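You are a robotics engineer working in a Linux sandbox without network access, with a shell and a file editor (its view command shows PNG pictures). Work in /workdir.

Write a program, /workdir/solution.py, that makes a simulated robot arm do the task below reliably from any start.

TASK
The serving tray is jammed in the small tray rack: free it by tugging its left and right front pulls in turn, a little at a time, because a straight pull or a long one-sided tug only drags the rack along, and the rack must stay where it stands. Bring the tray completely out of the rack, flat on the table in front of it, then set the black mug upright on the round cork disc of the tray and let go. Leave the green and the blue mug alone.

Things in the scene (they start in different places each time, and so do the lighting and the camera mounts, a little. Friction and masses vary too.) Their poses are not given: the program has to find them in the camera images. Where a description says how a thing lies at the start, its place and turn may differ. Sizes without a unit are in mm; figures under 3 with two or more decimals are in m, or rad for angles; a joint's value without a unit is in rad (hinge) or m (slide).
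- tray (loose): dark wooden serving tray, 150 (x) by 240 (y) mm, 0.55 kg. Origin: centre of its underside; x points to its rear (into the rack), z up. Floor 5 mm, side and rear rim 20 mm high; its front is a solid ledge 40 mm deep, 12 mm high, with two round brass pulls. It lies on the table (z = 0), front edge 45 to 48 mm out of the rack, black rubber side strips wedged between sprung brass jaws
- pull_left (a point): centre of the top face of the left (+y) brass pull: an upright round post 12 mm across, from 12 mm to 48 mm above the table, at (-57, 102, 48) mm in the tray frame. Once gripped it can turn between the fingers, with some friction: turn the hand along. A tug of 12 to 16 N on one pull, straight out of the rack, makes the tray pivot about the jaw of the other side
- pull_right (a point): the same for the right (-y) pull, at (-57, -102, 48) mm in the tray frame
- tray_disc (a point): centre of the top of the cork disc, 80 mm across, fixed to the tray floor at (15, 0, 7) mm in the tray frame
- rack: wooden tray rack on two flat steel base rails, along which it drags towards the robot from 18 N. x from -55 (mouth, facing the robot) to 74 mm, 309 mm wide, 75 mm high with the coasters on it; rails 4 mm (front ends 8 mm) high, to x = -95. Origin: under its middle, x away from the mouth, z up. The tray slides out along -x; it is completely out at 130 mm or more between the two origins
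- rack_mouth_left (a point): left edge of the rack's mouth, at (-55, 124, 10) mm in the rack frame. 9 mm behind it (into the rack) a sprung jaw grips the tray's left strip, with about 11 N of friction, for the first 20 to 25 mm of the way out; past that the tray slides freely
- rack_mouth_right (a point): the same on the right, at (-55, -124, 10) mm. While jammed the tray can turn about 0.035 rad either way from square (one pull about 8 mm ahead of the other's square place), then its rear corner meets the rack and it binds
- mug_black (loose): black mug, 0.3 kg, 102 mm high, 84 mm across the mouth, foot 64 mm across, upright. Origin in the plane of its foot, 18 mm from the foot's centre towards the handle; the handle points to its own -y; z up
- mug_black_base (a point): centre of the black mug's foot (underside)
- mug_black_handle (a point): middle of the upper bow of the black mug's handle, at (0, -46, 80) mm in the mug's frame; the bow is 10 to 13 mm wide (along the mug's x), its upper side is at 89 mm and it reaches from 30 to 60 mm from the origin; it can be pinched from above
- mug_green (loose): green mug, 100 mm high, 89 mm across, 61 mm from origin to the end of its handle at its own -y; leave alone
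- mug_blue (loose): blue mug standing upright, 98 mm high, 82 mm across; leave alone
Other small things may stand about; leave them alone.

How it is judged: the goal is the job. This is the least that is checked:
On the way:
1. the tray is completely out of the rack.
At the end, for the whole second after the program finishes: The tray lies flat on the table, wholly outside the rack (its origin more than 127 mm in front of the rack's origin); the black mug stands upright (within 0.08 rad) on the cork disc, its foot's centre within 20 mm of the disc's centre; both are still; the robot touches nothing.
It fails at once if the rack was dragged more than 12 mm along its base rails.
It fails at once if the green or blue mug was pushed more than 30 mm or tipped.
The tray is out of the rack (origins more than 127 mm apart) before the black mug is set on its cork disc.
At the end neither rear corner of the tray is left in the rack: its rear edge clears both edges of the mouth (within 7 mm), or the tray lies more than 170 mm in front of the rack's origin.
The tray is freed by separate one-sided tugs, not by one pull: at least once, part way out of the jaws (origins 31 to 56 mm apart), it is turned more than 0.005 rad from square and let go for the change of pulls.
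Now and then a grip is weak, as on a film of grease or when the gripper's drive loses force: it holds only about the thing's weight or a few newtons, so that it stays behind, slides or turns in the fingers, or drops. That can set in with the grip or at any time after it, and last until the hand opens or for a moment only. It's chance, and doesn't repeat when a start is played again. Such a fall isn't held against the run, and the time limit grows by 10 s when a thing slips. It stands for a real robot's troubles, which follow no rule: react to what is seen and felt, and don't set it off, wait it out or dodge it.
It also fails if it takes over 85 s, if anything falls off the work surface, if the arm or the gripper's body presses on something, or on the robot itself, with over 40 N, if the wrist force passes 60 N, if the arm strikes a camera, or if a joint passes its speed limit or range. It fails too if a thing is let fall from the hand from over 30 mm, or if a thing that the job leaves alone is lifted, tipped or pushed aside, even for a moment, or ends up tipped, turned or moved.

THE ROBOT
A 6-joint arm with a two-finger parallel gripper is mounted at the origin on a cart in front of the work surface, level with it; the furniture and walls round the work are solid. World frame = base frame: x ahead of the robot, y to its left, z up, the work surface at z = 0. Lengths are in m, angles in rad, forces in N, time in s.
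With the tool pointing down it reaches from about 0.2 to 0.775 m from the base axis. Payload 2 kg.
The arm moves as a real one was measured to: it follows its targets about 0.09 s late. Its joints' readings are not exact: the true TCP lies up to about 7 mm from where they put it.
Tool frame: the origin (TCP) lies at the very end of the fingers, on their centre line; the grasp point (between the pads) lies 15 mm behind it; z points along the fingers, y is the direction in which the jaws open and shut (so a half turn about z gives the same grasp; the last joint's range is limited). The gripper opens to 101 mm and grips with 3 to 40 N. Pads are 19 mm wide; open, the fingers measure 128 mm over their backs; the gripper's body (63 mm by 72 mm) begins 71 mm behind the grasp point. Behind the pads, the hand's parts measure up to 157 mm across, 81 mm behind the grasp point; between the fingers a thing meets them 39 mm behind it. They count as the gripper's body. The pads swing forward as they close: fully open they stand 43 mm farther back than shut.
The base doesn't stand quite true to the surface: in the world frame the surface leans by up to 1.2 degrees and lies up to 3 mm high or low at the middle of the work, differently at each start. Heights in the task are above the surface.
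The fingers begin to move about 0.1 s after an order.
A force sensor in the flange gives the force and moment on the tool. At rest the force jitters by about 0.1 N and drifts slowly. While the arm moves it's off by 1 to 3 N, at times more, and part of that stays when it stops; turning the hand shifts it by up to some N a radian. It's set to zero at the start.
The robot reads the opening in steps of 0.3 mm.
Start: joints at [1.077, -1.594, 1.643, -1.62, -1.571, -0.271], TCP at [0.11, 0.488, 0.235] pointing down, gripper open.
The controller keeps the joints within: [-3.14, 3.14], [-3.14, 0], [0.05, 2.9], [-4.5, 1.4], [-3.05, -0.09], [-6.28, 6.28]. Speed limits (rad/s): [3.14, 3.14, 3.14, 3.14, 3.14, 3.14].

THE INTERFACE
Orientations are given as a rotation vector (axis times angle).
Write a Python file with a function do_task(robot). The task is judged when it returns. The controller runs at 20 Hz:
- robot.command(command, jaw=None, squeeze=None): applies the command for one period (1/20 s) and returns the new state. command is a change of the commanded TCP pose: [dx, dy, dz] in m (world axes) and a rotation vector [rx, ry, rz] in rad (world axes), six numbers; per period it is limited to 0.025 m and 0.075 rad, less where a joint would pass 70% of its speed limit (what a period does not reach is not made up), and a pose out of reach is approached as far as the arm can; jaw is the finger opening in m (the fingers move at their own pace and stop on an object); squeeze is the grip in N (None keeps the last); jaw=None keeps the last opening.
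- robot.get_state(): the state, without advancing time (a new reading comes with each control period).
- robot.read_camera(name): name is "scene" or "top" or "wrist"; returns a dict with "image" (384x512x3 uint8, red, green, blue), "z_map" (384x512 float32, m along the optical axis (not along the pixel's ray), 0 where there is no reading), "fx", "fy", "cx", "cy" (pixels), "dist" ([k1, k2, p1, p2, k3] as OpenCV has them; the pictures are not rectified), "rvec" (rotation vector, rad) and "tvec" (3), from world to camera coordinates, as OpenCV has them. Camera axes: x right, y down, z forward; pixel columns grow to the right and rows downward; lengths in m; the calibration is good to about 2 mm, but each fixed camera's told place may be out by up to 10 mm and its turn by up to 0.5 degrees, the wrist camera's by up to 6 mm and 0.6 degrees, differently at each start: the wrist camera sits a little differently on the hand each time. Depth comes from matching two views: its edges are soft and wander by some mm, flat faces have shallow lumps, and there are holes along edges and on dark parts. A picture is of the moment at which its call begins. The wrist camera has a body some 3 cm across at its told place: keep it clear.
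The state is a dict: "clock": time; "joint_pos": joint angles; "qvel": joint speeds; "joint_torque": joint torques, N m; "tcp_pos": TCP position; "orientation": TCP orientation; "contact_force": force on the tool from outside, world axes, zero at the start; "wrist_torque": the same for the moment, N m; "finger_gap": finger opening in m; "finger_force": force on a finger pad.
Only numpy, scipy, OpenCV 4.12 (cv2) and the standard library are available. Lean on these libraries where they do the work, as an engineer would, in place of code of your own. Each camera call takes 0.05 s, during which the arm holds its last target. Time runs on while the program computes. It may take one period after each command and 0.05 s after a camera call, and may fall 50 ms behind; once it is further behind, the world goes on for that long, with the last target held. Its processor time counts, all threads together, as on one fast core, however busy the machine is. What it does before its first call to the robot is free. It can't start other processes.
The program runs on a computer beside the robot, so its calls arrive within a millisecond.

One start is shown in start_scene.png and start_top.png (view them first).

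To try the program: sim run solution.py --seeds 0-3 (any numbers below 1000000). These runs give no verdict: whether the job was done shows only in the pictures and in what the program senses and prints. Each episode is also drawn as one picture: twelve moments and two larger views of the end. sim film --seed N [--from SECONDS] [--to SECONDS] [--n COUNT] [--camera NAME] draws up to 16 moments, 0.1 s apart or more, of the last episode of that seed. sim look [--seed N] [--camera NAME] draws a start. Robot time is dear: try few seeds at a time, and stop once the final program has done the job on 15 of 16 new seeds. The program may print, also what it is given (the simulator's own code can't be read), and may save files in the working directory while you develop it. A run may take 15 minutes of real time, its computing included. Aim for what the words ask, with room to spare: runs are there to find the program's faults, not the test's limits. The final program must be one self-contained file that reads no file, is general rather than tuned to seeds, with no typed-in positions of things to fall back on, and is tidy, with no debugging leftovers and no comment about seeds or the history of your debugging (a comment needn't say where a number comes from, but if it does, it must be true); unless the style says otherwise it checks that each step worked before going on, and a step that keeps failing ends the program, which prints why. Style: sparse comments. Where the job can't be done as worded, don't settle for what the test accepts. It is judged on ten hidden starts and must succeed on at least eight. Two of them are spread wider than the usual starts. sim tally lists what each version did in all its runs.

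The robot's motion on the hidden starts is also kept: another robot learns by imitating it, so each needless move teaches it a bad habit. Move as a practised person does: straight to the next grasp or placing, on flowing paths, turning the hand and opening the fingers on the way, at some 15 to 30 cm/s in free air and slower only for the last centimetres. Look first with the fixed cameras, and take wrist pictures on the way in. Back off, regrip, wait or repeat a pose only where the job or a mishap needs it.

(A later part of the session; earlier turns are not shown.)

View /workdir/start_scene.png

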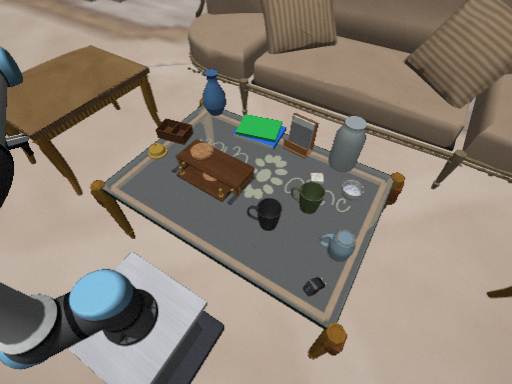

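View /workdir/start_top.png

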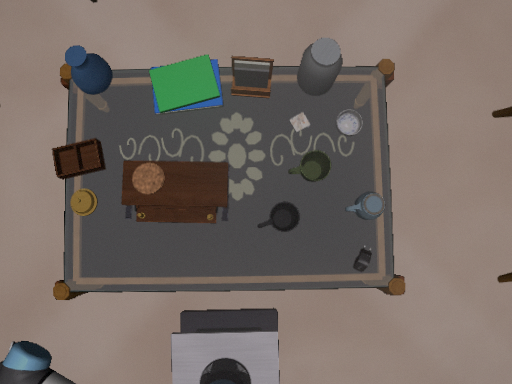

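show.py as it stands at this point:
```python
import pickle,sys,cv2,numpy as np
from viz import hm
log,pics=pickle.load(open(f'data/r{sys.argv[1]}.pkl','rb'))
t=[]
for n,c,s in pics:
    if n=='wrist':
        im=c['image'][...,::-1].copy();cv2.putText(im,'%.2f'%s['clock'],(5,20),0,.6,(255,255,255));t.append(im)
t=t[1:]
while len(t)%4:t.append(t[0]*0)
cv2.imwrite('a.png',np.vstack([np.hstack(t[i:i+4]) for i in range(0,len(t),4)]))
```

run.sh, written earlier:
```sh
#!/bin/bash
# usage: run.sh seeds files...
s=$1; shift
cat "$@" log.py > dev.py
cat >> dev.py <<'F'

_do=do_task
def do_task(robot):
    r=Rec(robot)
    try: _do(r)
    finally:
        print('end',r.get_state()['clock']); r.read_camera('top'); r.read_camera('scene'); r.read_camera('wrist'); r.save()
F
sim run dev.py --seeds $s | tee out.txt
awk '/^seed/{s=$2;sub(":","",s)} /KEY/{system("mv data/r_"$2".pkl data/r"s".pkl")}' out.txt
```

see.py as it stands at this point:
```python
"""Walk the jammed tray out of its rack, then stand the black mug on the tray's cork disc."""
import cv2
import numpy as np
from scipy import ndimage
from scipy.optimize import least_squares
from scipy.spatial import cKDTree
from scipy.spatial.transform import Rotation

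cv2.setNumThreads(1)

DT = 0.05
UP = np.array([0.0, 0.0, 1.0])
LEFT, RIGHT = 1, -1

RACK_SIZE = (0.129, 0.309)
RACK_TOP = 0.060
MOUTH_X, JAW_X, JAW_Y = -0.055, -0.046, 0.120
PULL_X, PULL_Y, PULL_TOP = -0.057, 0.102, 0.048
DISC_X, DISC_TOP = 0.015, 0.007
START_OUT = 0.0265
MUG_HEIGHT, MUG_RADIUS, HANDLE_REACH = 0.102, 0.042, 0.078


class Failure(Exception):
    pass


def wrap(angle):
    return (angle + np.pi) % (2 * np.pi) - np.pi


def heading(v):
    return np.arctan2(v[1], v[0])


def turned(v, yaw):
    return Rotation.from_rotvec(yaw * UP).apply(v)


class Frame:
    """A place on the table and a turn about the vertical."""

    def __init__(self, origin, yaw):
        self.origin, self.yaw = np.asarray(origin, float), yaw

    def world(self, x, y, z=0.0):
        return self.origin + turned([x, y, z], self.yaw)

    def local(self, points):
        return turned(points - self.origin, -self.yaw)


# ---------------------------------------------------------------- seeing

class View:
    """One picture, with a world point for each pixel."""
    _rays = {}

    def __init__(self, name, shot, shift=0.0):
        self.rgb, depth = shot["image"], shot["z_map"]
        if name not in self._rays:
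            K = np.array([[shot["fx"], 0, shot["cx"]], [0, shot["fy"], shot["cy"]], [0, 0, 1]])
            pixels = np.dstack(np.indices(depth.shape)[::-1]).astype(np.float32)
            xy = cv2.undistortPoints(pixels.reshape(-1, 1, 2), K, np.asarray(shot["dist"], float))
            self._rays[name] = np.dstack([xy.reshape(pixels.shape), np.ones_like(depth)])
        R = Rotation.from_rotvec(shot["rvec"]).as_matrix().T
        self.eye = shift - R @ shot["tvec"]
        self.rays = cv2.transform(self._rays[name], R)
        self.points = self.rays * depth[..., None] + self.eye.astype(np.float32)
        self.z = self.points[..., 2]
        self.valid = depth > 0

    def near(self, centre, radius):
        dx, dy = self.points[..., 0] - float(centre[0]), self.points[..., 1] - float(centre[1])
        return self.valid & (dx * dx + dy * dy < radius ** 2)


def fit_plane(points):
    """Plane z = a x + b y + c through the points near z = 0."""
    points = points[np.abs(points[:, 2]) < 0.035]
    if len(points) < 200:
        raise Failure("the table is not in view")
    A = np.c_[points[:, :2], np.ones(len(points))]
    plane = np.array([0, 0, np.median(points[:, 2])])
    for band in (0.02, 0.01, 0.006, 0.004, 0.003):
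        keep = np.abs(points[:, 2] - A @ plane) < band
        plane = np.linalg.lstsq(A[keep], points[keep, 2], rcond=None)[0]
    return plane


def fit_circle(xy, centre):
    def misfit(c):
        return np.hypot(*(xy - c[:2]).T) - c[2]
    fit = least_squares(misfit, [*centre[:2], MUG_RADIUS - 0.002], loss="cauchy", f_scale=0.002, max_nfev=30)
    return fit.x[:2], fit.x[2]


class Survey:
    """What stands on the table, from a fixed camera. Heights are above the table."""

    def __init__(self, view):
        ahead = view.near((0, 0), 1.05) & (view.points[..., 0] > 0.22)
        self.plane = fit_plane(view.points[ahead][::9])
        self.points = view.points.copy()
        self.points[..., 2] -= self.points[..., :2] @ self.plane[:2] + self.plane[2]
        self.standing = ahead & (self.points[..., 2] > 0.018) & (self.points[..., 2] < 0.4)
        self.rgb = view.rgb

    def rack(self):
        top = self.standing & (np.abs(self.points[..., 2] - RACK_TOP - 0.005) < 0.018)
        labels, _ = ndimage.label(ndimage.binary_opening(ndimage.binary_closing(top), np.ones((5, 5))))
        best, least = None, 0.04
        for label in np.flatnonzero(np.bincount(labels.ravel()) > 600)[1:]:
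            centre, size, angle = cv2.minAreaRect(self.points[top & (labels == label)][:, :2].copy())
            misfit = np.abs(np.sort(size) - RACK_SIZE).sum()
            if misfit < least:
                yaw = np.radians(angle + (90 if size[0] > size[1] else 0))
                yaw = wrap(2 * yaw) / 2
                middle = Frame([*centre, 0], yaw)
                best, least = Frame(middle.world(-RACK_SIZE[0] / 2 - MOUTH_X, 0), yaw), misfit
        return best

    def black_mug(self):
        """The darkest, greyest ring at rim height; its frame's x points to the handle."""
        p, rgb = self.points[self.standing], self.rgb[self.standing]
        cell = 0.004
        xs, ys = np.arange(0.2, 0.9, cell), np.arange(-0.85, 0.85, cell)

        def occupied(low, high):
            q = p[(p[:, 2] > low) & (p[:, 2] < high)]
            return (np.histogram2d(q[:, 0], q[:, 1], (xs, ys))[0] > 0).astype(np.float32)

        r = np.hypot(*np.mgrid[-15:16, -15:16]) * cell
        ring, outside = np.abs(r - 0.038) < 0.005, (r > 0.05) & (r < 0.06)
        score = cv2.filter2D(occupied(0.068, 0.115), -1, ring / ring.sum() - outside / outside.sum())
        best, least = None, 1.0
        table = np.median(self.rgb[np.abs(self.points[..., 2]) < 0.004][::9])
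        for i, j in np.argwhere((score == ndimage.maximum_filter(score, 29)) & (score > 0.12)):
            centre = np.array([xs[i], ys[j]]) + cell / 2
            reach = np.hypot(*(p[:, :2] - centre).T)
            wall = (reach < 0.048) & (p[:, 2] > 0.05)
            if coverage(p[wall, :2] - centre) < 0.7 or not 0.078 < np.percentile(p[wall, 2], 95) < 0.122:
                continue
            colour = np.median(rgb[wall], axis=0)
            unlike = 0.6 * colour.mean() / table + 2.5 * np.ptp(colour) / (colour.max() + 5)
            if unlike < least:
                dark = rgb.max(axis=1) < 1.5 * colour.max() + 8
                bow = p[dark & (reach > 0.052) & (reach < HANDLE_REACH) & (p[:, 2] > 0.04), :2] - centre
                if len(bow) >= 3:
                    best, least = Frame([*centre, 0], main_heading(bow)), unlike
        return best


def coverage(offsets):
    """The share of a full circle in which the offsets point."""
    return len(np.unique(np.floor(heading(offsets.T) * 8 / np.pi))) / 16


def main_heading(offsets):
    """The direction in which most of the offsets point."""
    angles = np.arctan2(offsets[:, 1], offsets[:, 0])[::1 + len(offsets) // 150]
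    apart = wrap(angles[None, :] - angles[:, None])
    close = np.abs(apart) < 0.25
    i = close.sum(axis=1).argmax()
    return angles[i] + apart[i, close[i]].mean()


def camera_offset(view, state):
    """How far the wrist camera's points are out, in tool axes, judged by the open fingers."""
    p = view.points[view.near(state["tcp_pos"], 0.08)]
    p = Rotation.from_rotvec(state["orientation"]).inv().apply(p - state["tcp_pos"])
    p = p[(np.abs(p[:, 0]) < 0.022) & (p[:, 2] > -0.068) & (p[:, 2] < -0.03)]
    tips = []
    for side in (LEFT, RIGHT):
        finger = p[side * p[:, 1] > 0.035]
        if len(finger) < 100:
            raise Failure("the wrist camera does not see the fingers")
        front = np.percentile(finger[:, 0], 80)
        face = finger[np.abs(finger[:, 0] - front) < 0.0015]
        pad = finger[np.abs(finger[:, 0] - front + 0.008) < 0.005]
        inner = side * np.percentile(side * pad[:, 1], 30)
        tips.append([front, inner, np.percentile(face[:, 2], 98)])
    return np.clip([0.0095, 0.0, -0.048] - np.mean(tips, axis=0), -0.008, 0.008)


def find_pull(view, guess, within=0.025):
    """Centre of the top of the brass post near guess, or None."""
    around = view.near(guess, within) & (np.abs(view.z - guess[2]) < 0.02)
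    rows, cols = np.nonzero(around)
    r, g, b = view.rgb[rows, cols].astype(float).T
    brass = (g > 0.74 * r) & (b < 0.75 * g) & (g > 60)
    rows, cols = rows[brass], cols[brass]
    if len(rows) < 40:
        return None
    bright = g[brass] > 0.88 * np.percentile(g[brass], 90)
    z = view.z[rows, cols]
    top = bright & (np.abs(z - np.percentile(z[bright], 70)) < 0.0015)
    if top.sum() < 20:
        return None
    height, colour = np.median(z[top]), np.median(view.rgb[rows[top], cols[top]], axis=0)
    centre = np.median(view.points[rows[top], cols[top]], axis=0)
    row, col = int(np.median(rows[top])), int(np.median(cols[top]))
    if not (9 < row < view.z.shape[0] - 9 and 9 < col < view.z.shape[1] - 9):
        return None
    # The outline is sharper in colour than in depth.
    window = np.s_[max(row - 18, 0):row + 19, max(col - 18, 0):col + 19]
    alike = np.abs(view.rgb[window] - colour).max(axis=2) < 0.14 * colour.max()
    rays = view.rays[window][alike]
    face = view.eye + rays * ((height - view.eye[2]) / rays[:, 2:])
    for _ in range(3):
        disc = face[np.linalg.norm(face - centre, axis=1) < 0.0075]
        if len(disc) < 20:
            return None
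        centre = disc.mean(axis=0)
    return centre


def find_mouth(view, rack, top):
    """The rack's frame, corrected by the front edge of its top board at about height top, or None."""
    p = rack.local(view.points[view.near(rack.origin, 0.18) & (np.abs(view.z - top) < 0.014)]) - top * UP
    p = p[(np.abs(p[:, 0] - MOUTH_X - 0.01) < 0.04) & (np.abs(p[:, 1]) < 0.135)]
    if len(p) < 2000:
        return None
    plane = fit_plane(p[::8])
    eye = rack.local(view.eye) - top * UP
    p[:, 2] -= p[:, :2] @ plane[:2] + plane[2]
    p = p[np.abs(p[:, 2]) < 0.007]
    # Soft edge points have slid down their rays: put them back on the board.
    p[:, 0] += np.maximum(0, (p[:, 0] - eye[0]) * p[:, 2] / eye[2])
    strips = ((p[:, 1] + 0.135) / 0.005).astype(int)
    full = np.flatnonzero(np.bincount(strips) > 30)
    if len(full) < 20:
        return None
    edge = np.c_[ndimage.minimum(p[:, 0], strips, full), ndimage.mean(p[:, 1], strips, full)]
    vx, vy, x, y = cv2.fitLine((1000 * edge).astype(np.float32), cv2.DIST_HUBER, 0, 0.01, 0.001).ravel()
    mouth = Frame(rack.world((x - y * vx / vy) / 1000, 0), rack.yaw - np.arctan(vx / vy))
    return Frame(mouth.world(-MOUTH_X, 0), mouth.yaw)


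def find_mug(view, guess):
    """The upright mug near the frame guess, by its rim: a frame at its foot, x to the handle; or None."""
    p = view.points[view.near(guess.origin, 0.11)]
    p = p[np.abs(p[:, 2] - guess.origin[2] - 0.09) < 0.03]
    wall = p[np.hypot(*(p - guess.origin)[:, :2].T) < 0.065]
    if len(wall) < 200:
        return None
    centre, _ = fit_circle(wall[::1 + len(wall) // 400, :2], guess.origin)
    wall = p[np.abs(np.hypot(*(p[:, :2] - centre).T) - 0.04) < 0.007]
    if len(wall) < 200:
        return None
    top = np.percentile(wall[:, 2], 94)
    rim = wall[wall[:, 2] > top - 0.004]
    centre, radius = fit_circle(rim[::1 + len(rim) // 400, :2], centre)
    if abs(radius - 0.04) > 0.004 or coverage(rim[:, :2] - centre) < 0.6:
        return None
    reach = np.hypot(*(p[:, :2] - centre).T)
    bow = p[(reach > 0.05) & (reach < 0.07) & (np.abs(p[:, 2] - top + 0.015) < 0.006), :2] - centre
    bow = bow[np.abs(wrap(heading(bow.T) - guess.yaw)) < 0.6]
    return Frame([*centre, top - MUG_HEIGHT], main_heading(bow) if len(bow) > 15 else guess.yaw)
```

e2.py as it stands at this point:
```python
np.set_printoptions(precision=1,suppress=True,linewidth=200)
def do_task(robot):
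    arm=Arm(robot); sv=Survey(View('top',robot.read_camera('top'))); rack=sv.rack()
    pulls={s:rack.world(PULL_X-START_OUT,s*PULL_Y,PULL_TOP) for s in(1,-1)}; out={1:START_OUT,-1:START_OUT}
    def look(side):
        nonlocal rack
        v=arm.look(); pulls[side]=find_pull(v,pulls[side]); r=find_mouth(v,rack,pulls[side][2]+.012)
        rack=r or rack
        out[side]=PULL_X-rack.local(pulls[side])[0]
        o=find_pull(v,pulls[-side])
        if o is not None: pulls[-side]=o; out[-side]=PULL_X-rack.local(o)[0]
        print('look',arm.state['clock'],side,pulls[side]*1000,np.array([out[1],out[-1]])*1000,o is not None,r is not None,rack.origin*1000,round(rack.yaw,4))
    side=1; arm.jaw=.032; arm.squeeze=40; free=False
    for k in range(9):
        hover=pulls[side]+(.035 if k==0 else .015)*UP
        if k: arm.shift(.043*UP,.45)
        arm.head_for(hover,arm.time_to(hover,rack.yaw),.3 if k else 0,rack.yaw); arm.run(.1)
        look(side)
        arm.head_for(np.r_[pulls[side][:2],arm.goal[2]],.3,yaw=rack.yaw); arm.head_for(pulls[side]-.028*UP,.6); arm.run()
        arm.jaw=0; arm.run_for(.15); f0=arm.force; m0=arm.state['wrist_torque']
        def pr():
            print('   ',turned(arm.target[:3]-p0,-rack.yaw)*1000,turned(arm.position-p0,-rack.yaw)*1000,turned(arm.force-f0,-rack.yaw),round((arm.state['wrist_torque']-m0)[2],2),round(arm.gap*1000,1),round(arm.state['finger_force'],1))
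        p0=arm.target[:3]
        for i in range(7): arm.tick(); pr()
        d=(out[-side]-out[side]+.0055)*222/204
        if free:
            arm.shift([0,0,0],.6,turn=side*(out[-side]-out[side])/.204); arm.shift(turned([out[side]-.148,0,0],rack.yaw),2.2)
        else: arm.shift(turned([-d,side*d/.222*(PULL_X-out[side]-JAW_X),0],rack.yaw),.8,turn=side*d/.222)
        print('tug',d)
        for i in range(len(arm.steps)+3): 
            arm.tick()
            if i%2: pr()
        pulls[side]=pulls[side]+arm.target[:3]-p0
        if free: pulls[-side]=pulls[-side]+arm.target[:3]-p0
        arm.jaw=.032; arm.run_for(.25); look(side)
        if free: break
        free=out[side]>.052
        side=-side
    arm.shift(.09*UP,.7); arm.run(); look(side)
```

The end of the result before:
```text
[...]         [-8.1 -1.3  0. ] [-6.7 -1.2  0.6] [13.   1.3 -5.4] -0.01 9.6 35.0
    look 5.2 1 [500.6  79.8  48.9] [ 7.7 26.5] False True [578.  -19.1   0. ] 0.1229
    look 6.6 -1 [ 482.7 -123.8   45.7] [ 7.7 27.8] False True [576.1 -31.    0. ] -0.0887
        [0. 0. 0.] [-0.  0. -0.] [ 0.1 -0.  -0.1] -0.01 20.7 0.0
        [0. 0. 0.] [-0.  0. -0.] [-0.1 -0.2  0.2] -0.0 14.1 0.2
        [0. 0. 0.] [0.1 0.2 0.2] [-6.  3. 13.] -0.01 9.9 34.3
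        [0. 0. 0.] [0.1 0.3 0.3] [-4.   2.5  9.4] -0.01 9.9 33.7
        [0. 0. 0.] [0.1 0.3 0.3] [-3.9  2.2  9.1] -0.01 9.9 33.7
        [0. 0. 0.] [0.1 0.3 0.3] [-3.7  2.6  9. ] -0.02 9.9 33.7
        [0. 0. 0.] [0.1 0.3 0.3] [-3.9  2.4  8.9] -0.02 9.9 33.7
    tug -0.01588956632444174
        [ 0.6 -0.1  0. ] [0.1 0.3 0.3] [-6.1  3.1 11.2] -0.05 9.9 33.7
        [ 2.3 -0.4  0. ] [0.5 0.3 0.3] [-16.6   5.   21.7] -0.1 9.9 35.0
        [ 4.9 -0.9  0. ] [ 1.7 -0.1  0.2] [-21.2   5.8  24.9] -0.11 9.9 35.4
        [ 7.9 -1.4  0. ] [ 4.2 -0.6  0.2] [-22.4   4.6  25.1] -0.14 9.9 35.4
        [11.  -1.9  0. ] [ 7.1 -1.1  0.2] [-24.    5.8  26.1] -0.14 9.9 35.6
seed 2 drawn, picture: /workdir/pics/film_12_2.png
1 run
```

```bash
cd /workdir; python3 - <<'E'
s=open('see.py').read()
s=s.replace('''def find_mouth(view, rack, top):
    """The rack's frame, corrected by the front edge of its top board at about height top, or None."""
''','''def find_mouth(view, rack, pull):
    """The rack's frame, corrected by the front edge of its top board behind pull, or None."""
    top = pull[2] + RACK_TOP - PULL_TOP
    behind_fingers = max(rack.local(pull)[0] + 0.017, MOUTH_X - 0.03)
''').replace("(np.abs(p[:, 0] - MOUTH_X - 0.01) < 0.04)","(p[:, 0] > behind_fingers) & (p[:, 0] < MOUTH_X + 0.04)")
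open('see.py','w').write(s)
s=open('e2.py').read()
s=s.replace("d=(out[-side]-out[side]+.0055)*222/204","d=np.clip((out[-side]-out[side]+.0055)*222/204,.002,.013)+.0012")
s=s.replace("for i in range(7): arm.tick(); pr()","""def soft():
            f=turned(arm.force-f0,-rack.yaw); arm.tick(turned([0,f[1]*2e-5,(f[2]-1)*1e-5],rack.yaw))
            if abs(f[0])>17.5: arm.stop()
        for i in range(4): soft()
        pr()""").replace("""            arm.tick()
            if i%2""","""            soft()
            if i%2""")
open('e2.py','w').write(s)
E
./run.sh 2 see.py arm.py e2.py; python3 show.py 2
```

View /workdir/a.png

```text
seed 2: stopped at 3.05 s: the program stopped with an error, or used up its computing time (3.05 s)
  peaks (forces smoothed over 0.04 s; joint_speed as a share of its limit): {'wrist_N': 0.63, 'joint_speed': 0.24}
  printed:
    Traceback (most recent call last):
      File "/workdir/dev.py", line 394, in do_task
        try: _do(r)
             ~~~^^^
      File "/workdir/dev.py", line 351, in do_task
        look(side)
        ~~~~^^^^^^
      File "/workdir/dev.py", line 340, in look
        v=arm.look(); pulls[side]=find_pull(v,pulls[side]); r=find_mouth(v,rack,pulls[side][2]+.012)
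                                                              ~~~~~~~~~~^^^^^^^^^^^^^^^^^^^^^^^^^^^^
      File "/workdir/dev.py", line 220, in find_mouth
        top = pull[2] + RACK_TOP - PULL_TOP
              ~~~~^^^
    IndexError: invalid index to scalar variable.
    end 2.9
    KEY 671411
seed 2 drawn, picture: /workdir/pics/film_13_2.png
1 run
```

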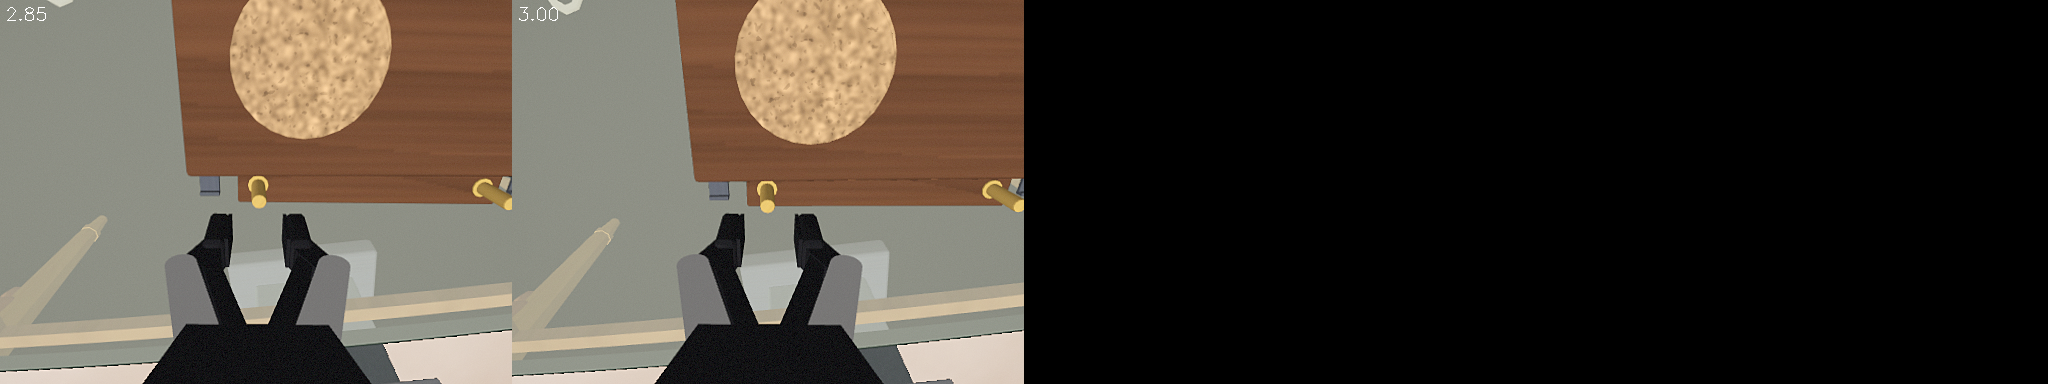

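```bash
cd /workdir; sed -i 's/pulls\[side\]\[2\]+.012/pulls[side]/' e2.py; ./run.sh 2 see.py arm.py e2.py; python3 show.py 2
```

View /workdir/a.png

```text
seed 2: ran (36.05 s)
  peaks (forces smoothed over 0.04 s; joint_speed as a share of its limit): {'wrist_N': 16.24, 'joint_speed': 0.24}
  printed:
    look 2.85 1 [507.2  80.5  48.3] [24.6 26.5] False True [577.4 -31.6   0. ] -0.1051
        [0.  0.  0.1] [0.1 0.1 0.3] [-3.7  0.6  7.8] -0.01 9.9 33.8
    tug 0.009305575842760086
        [-0.4 -0.   0.2] [0.  0.1 0.3] [0.3 0.9 1.7] -0.04 9.9 34.2
        [-1.4 -0.1  0.2] [-0.2  0.   0.4] [3.1 0.7 0.5] 0.0 10.2 28.3
        [-2.9 -0.4  0.2] [-1.2  0.   0.4] [2.5 1.5 0.6] -0.02 10.2 27.2
        [-4.7 -0.6  0.2] [-2.8 -0.1  0.5] [3.3 3.  0.4] 0.0 10.2 27.2
        [-6.4 -0.7  0.2] [-4.5 -0.2  0.5] [3.6 3.4 0.3] 0.0 10.2 27.1
        [-7.9 -0.8  0.2] [-6.3 -0.3  0.5] [3.4 4.3 0.7] 0.0 10.2 27.1
        [-9.  -0.8  0.2] [-7.9 -0.4  0.3] [-0.7  3.   1.4] 0.01 10.2 24.9
        [-9.3 -0.8  0.2] [-10.4  -0.4  -0.4] [-16.8   1.4   0.9] -0.01 8.5 22.9
        [-9.3 -0.7  0.1] [-11.2  -0.4  -0.8] [-12.6   1.4  -0.3] -0.0 0.0 6.6
    look 5.05 1 [510.5  80.6  48.6] [21.1 26.5] False True [577.5 -31.4   0. ] -0.102
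    look 6.45 -1 [ 483.6 -121.9   45.5] [21.1 27.2] False True [576.9 -31.    0. ] -0.0954
        [0.  0.1 0.1] [0.1 0.3 0.3] [-3.1  3.   9. ] -0.0 9.9 33.7
    tug 0.0031999999999999997
        [-0.1  0.2  0.2] [0.1 0.4 0.3] [-0.7  1.7  4.6] 0.02 9.9 34.0
        [-0.5  0.3  0.3] [-0.   0.4  0.4] [1.7 0.7 0.9] 0.04 9.9 34.3
        [-1.   0.4  0.3] [-0.2  0.5  0.4] [ 5.7  0.3 -2.6] 0.08 9.9 34.5
        [-1.6  0.6  0.2] [-0.4  0.6  0.5] [ 9.8 -0.  -4.9] 0.1 9.6 34.7
        [-2.2  0.7  0.1] [-0.5  0.7  0.5] [14.3 -0.8 -6.7] 0.12 9.6 34.9
        [-2.7  0.7 -0.1] [-0.8  0.7  0.5] [16.1 -0.  -4.8] 0.13 9.6 34.9
        [-3.1  0.8 -0.2] [-1.2  0.8  0.5] [15.6 -0.3 -3. ] 0.14 9.6 35.1
        [-3.2  0.8 -0.3] [-1.3  0.8  0.5] [14.3  0.  -2.2] 0.07 9.6 35.3
        [-3.2  0.8 -0.3] [-1.4  0.8  0.5] [15.3 -0.  -1.6] 0.15 9.6 35.4
    look 8.65 -1 [ 482.7 -121.3   46. ] [21.1 27.7] False True [576.5 -31.    0. ] -0.0964
    look 10.05 1 [510.4  81.1  48.5] [21.5 27.7] False True [577.6 -31.5   0. ] -0.1039
        [ 0.  -0.   0.1] [ 0.1 -0.1  0.3] [-3.4 -1.6  7. ] -0.01 9.9 33.8
    tug 0.013960267040985082
        [-0.5 -0.2  0.2] [ 0.  -0.2  0.3] [-0.1 -0.9  2.2] -0.02 9.9 34.2
        [-2.  -0.4  0.2] [-0.3 -0.2  0.4] [ 7.7  0.3 -4.6] -0.03 9.6 34.7
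        [-4.3 -0.7  0.1] [-1.4 -0.5  0.5] [10.5  0.6 -5. ] -0.03 9.6 35.0
        [-7.  -1.1 -0.1] [-3.7 -0.8  0.5] [10.6  0.6 -4.3] -0.05 9.6 35.1
        [-9.7 -1.4 -0.2] [-6.2 -1.2  0.4] [11.4  0.9 -4. ] -0.05 9.6 35.1
        [-11.9  -1.7  -0.3] [-8.7 -1.5  0.4] [12.6  0.2 -4.2] -0.04 9.6 35.1
        [-13.4  -2.   -0.4] [-10.6  -1.8   0.4] [13.7  0.8 -3.2] -0.04 9.6 35.2
        [-14.   -2.   -0.4] [-11.9  -2.1   0.3] [13.6  0.4 -2.5] -0.04 9.6 35.2
        [-14.   -2.   -0.5] [-12.2  -2.1   0.3] [13.7  0.2 -1.8] -0.04 9.6 35.3
    look 12.25 1 [498.6  79.9  48.9] [32.7 27.7] False True [577.6 -31.3   0. ] -0.1008
    look 13.65 -1 [ 481.7 -123.4   45.8] [32.7 28.8] False True [576.6 -30.9   0. ] -0.0941
        [0.  0.  0.1] [0.  0.1 0.2] [-2.6  1.7  6.7] -0.01 9.9 33.9
    tug 0.011466031432787273
        [-0.4  0.2  0.2] [-0.   0.2  0.2] [-0.6  1.6  3.3] 0.04 9.9 34.1
        [-1.7  0.5  0.2] [-0.5  0.4  0.2] [ 1.4  0.8 -0.1] 0.02 10.8 15.8
        [-3.5  0.8  0.1] [-1.9  0.6  0.3] [1.5 0.1 0.2] 0.03 10.8 15.0
        [-5.7  1.2  0.1] [-3.7  0.8  0.3] [ 1.4 -0.2  0.4] 0.02 10.8 15.0
        [-7.9  1.6  0.1] [-5.9  1.2  0.3] [ 1.1 -1.5  0.5] 0.02 10.8 15.0
        [-9.8  1.9  0.1] [-8.1  1.4  0.3] [ 0.3 -1.7  0. ] 0.02 10.8 14.0
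        [-11.    2.    0.1] [-10.6   1.7  -0.1] [-9.4 -1.9  0.9] -0.03 9.6 13.4
        [-11.5   2.    0.1] [-12.6   2.   -0.6] [-9.8 -1.6  0.6] -0.05 0.3 5.2
        [-11.5   2.    0.1] [-12.6   2.   -0.5] [-9.  -0.6  0.5] -0.04 0.0 4.5
    look 15.85 -1 [ 483.5 -123.6   45.9] [32.7 26.5] False True [576.5 -31.    0. ] -0.097
    look 17.25 1 [498.8  80.1  48.9] [32.6 26.5] False True [577.4 -31.4   0. ] -0.1018
        [-0. -0.  0.] [ 0.  -0.   0.2] [-2.8 -0.4  6. ] -0.01 9.9 34.0
    tug 0.0031999999999999997
        [-0.1 -0.1  0.1] [ 0.  -0.1  0.2] [-1.5 -0.6  3.4] -0.0 9.9 34.1
        [-0.5 -0.1  0.2] [-0.1 -0.1  0.3] [ 0.4 -0.4  1.6] -0.04 9.9 34.3
        [-1.  -0.3  0.2] [-0.2 -0.2  0.4] [ 3.5  0.1 -1.5] -0.04 9.6 34.5
        [-1.6 -0.4  0.1] [-0.3 -0.3  0.5] [ 8.1  0.  -3.9] -0.03 9.6 34.7
        [-2.2 -0.5 -0. ] [-0.5 -0.4  0.5] [12.5  0.3 -6.7] -0.04 9.6 34.8
        [-2.7 -0.6 -0.2] [-0.9 -0.5  0.5] [12.6  0.9 -5.7] -0.01 9.6 34.9
        [-3.1 -0.6 -0.3] [-1.3 -0.6  0.4] [11.7  1.1 -5. ] 0.01 9.6 35.0
        [-3.2 -0.6 -0.4] [-1.5 -0.6  0.3] [13.3  1.  -5.1] -0.06 9.6 35.1
        [-3.2 -0.5 -0.5] [-1.5 -0.6  0.3] [13.   1.1 -3.8] -0.06 9.6 35.2
    look 19.45 1 [497.8  79.5  49. ] [33.6 26.5] False True [577.8 -31.3   0. ] -0.0991
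    look 20.85 -1 [ 483.5 -124.3   45.7] [33.6 27. ] False True [576.5 -30.8   0. ] -0.0923
        [0.  0.1 0.1] [0.1 0.2 0.2] [-2.8  1.9  7.3] 0.0 9.9 33.8
    tug 0.014199999999999999
        [-0.5  0.2  0.2] [-0.   0.3  0.3] [-0.1  1.7  3.7] 0.03 9.9 34.1
        [-2.1  0.5  0.2] [-0.4  0.5  0.4] [ 8.   0.6 -3.5] 0.08 9.6 34.6
        [-4.4  1.   0.1] [-1.5  0.8  0.5] [10.4  1.2 -2.8] 0.09 9.6 34.9
        [-7.1  1.5  0. ] [-3.6  1.2  0.6] [11.4  0.5 -2.5] 0.1 9.6 35.0
        [-9.8  2.  -0. ] [-6.2  1.6  0.6] [12.4  0.8 -2.3] 0.11 9.6 35.1
        [-12.1   2.4  -0.1] [-8.7  2.1  0.6] [12.4  0.4 -1.9] 0.12 9.6 35.1
        [-13.7   2.7  -0.2] [-10.7   2.5   0.7] [13.5  0.7 -1.9] 0.14 9.6 35.1
        [-14.2   2.8  -0.2] [-12.1   2.7   0.6] [12.5  1.  -0.8] 0.12 9.6 35.2
        [-14.2   2.8  -0.3] [-12.4   2.8   0.6] [13.3  0.9 -0.3] 0.12 9.6 35.2
    look 23.05 -1 [ 471.9 -120.2   46.7] [33.6 38.3] False True [576.4 -31.1   0. ] -0.0984
    look 24.45 1 [497.2  82.2  49.1] [34.3 38.3] False True [577.5 -31.3   0. ] -0.1002
        [-0.  0. -0.] [-0.1  0.   0. ] [-2.6 -0.3  3.2] -0.01 9.9 34.1
    tug 0.011544176779299527
        [-0.4 -0.1  0. ] [-0.1 -0.   0.1] [-1.5 -0.6  2.6] -0.05 9.9 34.2
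        [-1.7 -0.4  0.1] [-0.3 -0.2  0.2] [ 5.4 -0.1 -1.4] -0.04 9.6 34.5
        [-3.6 -0.8 -0. ] [-0.9 -0.4  0.5] [11.   0.4 -4. ] -0.05 9.6 34.8
        [-5.8 -1.2 -0.1] [-2.8 -0.8  0.4] [11.3  0.7 -3.8] -0.04 9.6 34.9
        [-8.  -1.6 -0.2] [-4.9 -1.2  0.4] [11.6  1.  -3.4] -0.05 9.6 35.0
        [-9.9 -2.  -0.3] [-7.  -1.6  0.3] [11.6  1.  -2.9] -0.05 9.6 35.0
        [-11.1  -2.2  -0.4] [-8.7 -1.9  0.3] [11.1  0.5 -2.6] -0.06 9.6 35.0
        [-11.5  -2.3  -0.4] [-9.8 -2.1  0.2] [10.6  0.5 -2.5] -0.08 9.6 35.0
        [-11.5  -2.2  -0.5] [-10.2  -2.1   0.1] [10.4  0.9 -2.5] -0.08 9.6 35.1
    look 26.65 1 [486.8  81.3  49.8] [44.4 38.3] False True [577.1 -31.4   0. ] -0.1035
    look 28.05 -1 [ 470.7 -121.3   46.3] [44.4 39.6] False True [576.4 -31.    0. ] -0.0961
        [-0.  0. -0.] [0.1 0.2 0.1] [-0.6  1.5  2.4] 0.01 9.9 34.2
    tug 0.012434102806086506
        [-0.5  0.2  0. ] [0.1 0.3 0.1] [0.7 1.2 1.4] 0.05 9.9 34.2
        [-1.8  0.5  0. ] [-0.2  0.5  0.2] [ 6.7  0.2 -3.5] 0.06 9.6 34.6
        [-3.8  1.  -0.1] [-1.3  0.8  0.3] [ 7.9  1.3 -2.4] 0.07 9.6 34.8
        [-6.2  1.6 -0.1] [-3.4  1.3  0.3] [ 8.3  0.5 -1.7] 0.09 9.6 34.8
        [-8.6  2.2 -0.2] [-5.7  1.8  0.3] [ 8.9  0.8 -2.1] 0.09 9.6 34.8
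        [-10.6   2.4  -0.3] [-8.9  2.2 -0.2] [-1.1 -1.7  1.6] 0.01 9.6 35.6
        [-12.    2.7  -0.3] [-10.7   2.5  -0.2] [-0.3 -0.2  0. ] 0.01 9.6 35.3
        [-12.4   2.8  -0.3] [-11.8   2.8  -0.1] [ 0.1 -0.1  0.1] 0.02 9.6 35.4
        [-12.4   2.8  -0.3] [-12.2   2.9  -0.1] [ 0.  -0.2  0.4] 0.04 9.6 35.4
    look 30.25 -1 [ 458.4 -117.6   45.9] [44.4 51.7] False True [576.  -30.9   0. ] -0.0959
    look 31.6 1 [485.1  84.3  48.6] [46.  51.7] False True [577.2 -31.2   0. ] -0.0985
        [0.  0.  0.1] [0.1 0.1 0.3] [-3.8  0.2  7.6] -0.02 9.9 33.8
    tug 0.013407075188370907
        [-0.5 -0.1  0.2] [0.1 0.1 0.4] [-0.6  0.8  2.6] -0.02 9.9 34.2
        [-2.  -0.5  0.2] [-0.5 -0.1  0.4] [1.4 0.3 1. ] 0.05 9.9 34.3
        [-4.1 -1.   0.2] [-2.1 -0.5  0.4] [1.6 0.6 0.3] 0.06 9.9 34.3
        [-6.7 -1.6  0.2] [-4.4 -1.   0.3] [1.9 0.5 0.1] 0.07 9.9 34.4
        [-9.3 -2.3  0.2] [-7.  -1.7  0.3] [ 0.8  0.6 -0.4] 0.05 9.9 34.4
        [-11.4  -2.8   0.2] [-9.5 -2.4  0.3] [ 1.9 -0.9 -0.3] -0.0 9.9 34.4
        [-12.9  -3.3   0.1] [-11.4  -2.9   0.3] [ 2.3 -0.6  0.7] -0.02 9.9 34.5
        [-13.4  -3.4   0.1] [-12.6  -3.3   0.3] [ 1.9 -0.8  0.1] -0.02 9.9 34.5
        [-13.4  -3.4   0.1] [-13.   -3.5   0.3] [ 2.  -0.3  0.4] -0.03 9.9 34.5
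    look 33.8 1 [471.1  81.9  48.6] [59.6 51.7] False True [577.  -31.1   0. ] -0.0985
    look 34.55 -1 [ 458.4 -121.    45.8] [59.6 52.6] True True [577.2 -31.1   0. ] -0.0969
    end 34.6
    KEY 671411
seed 2 drawn, picture: /workdir/pics/film_14_2.png
1 run
```

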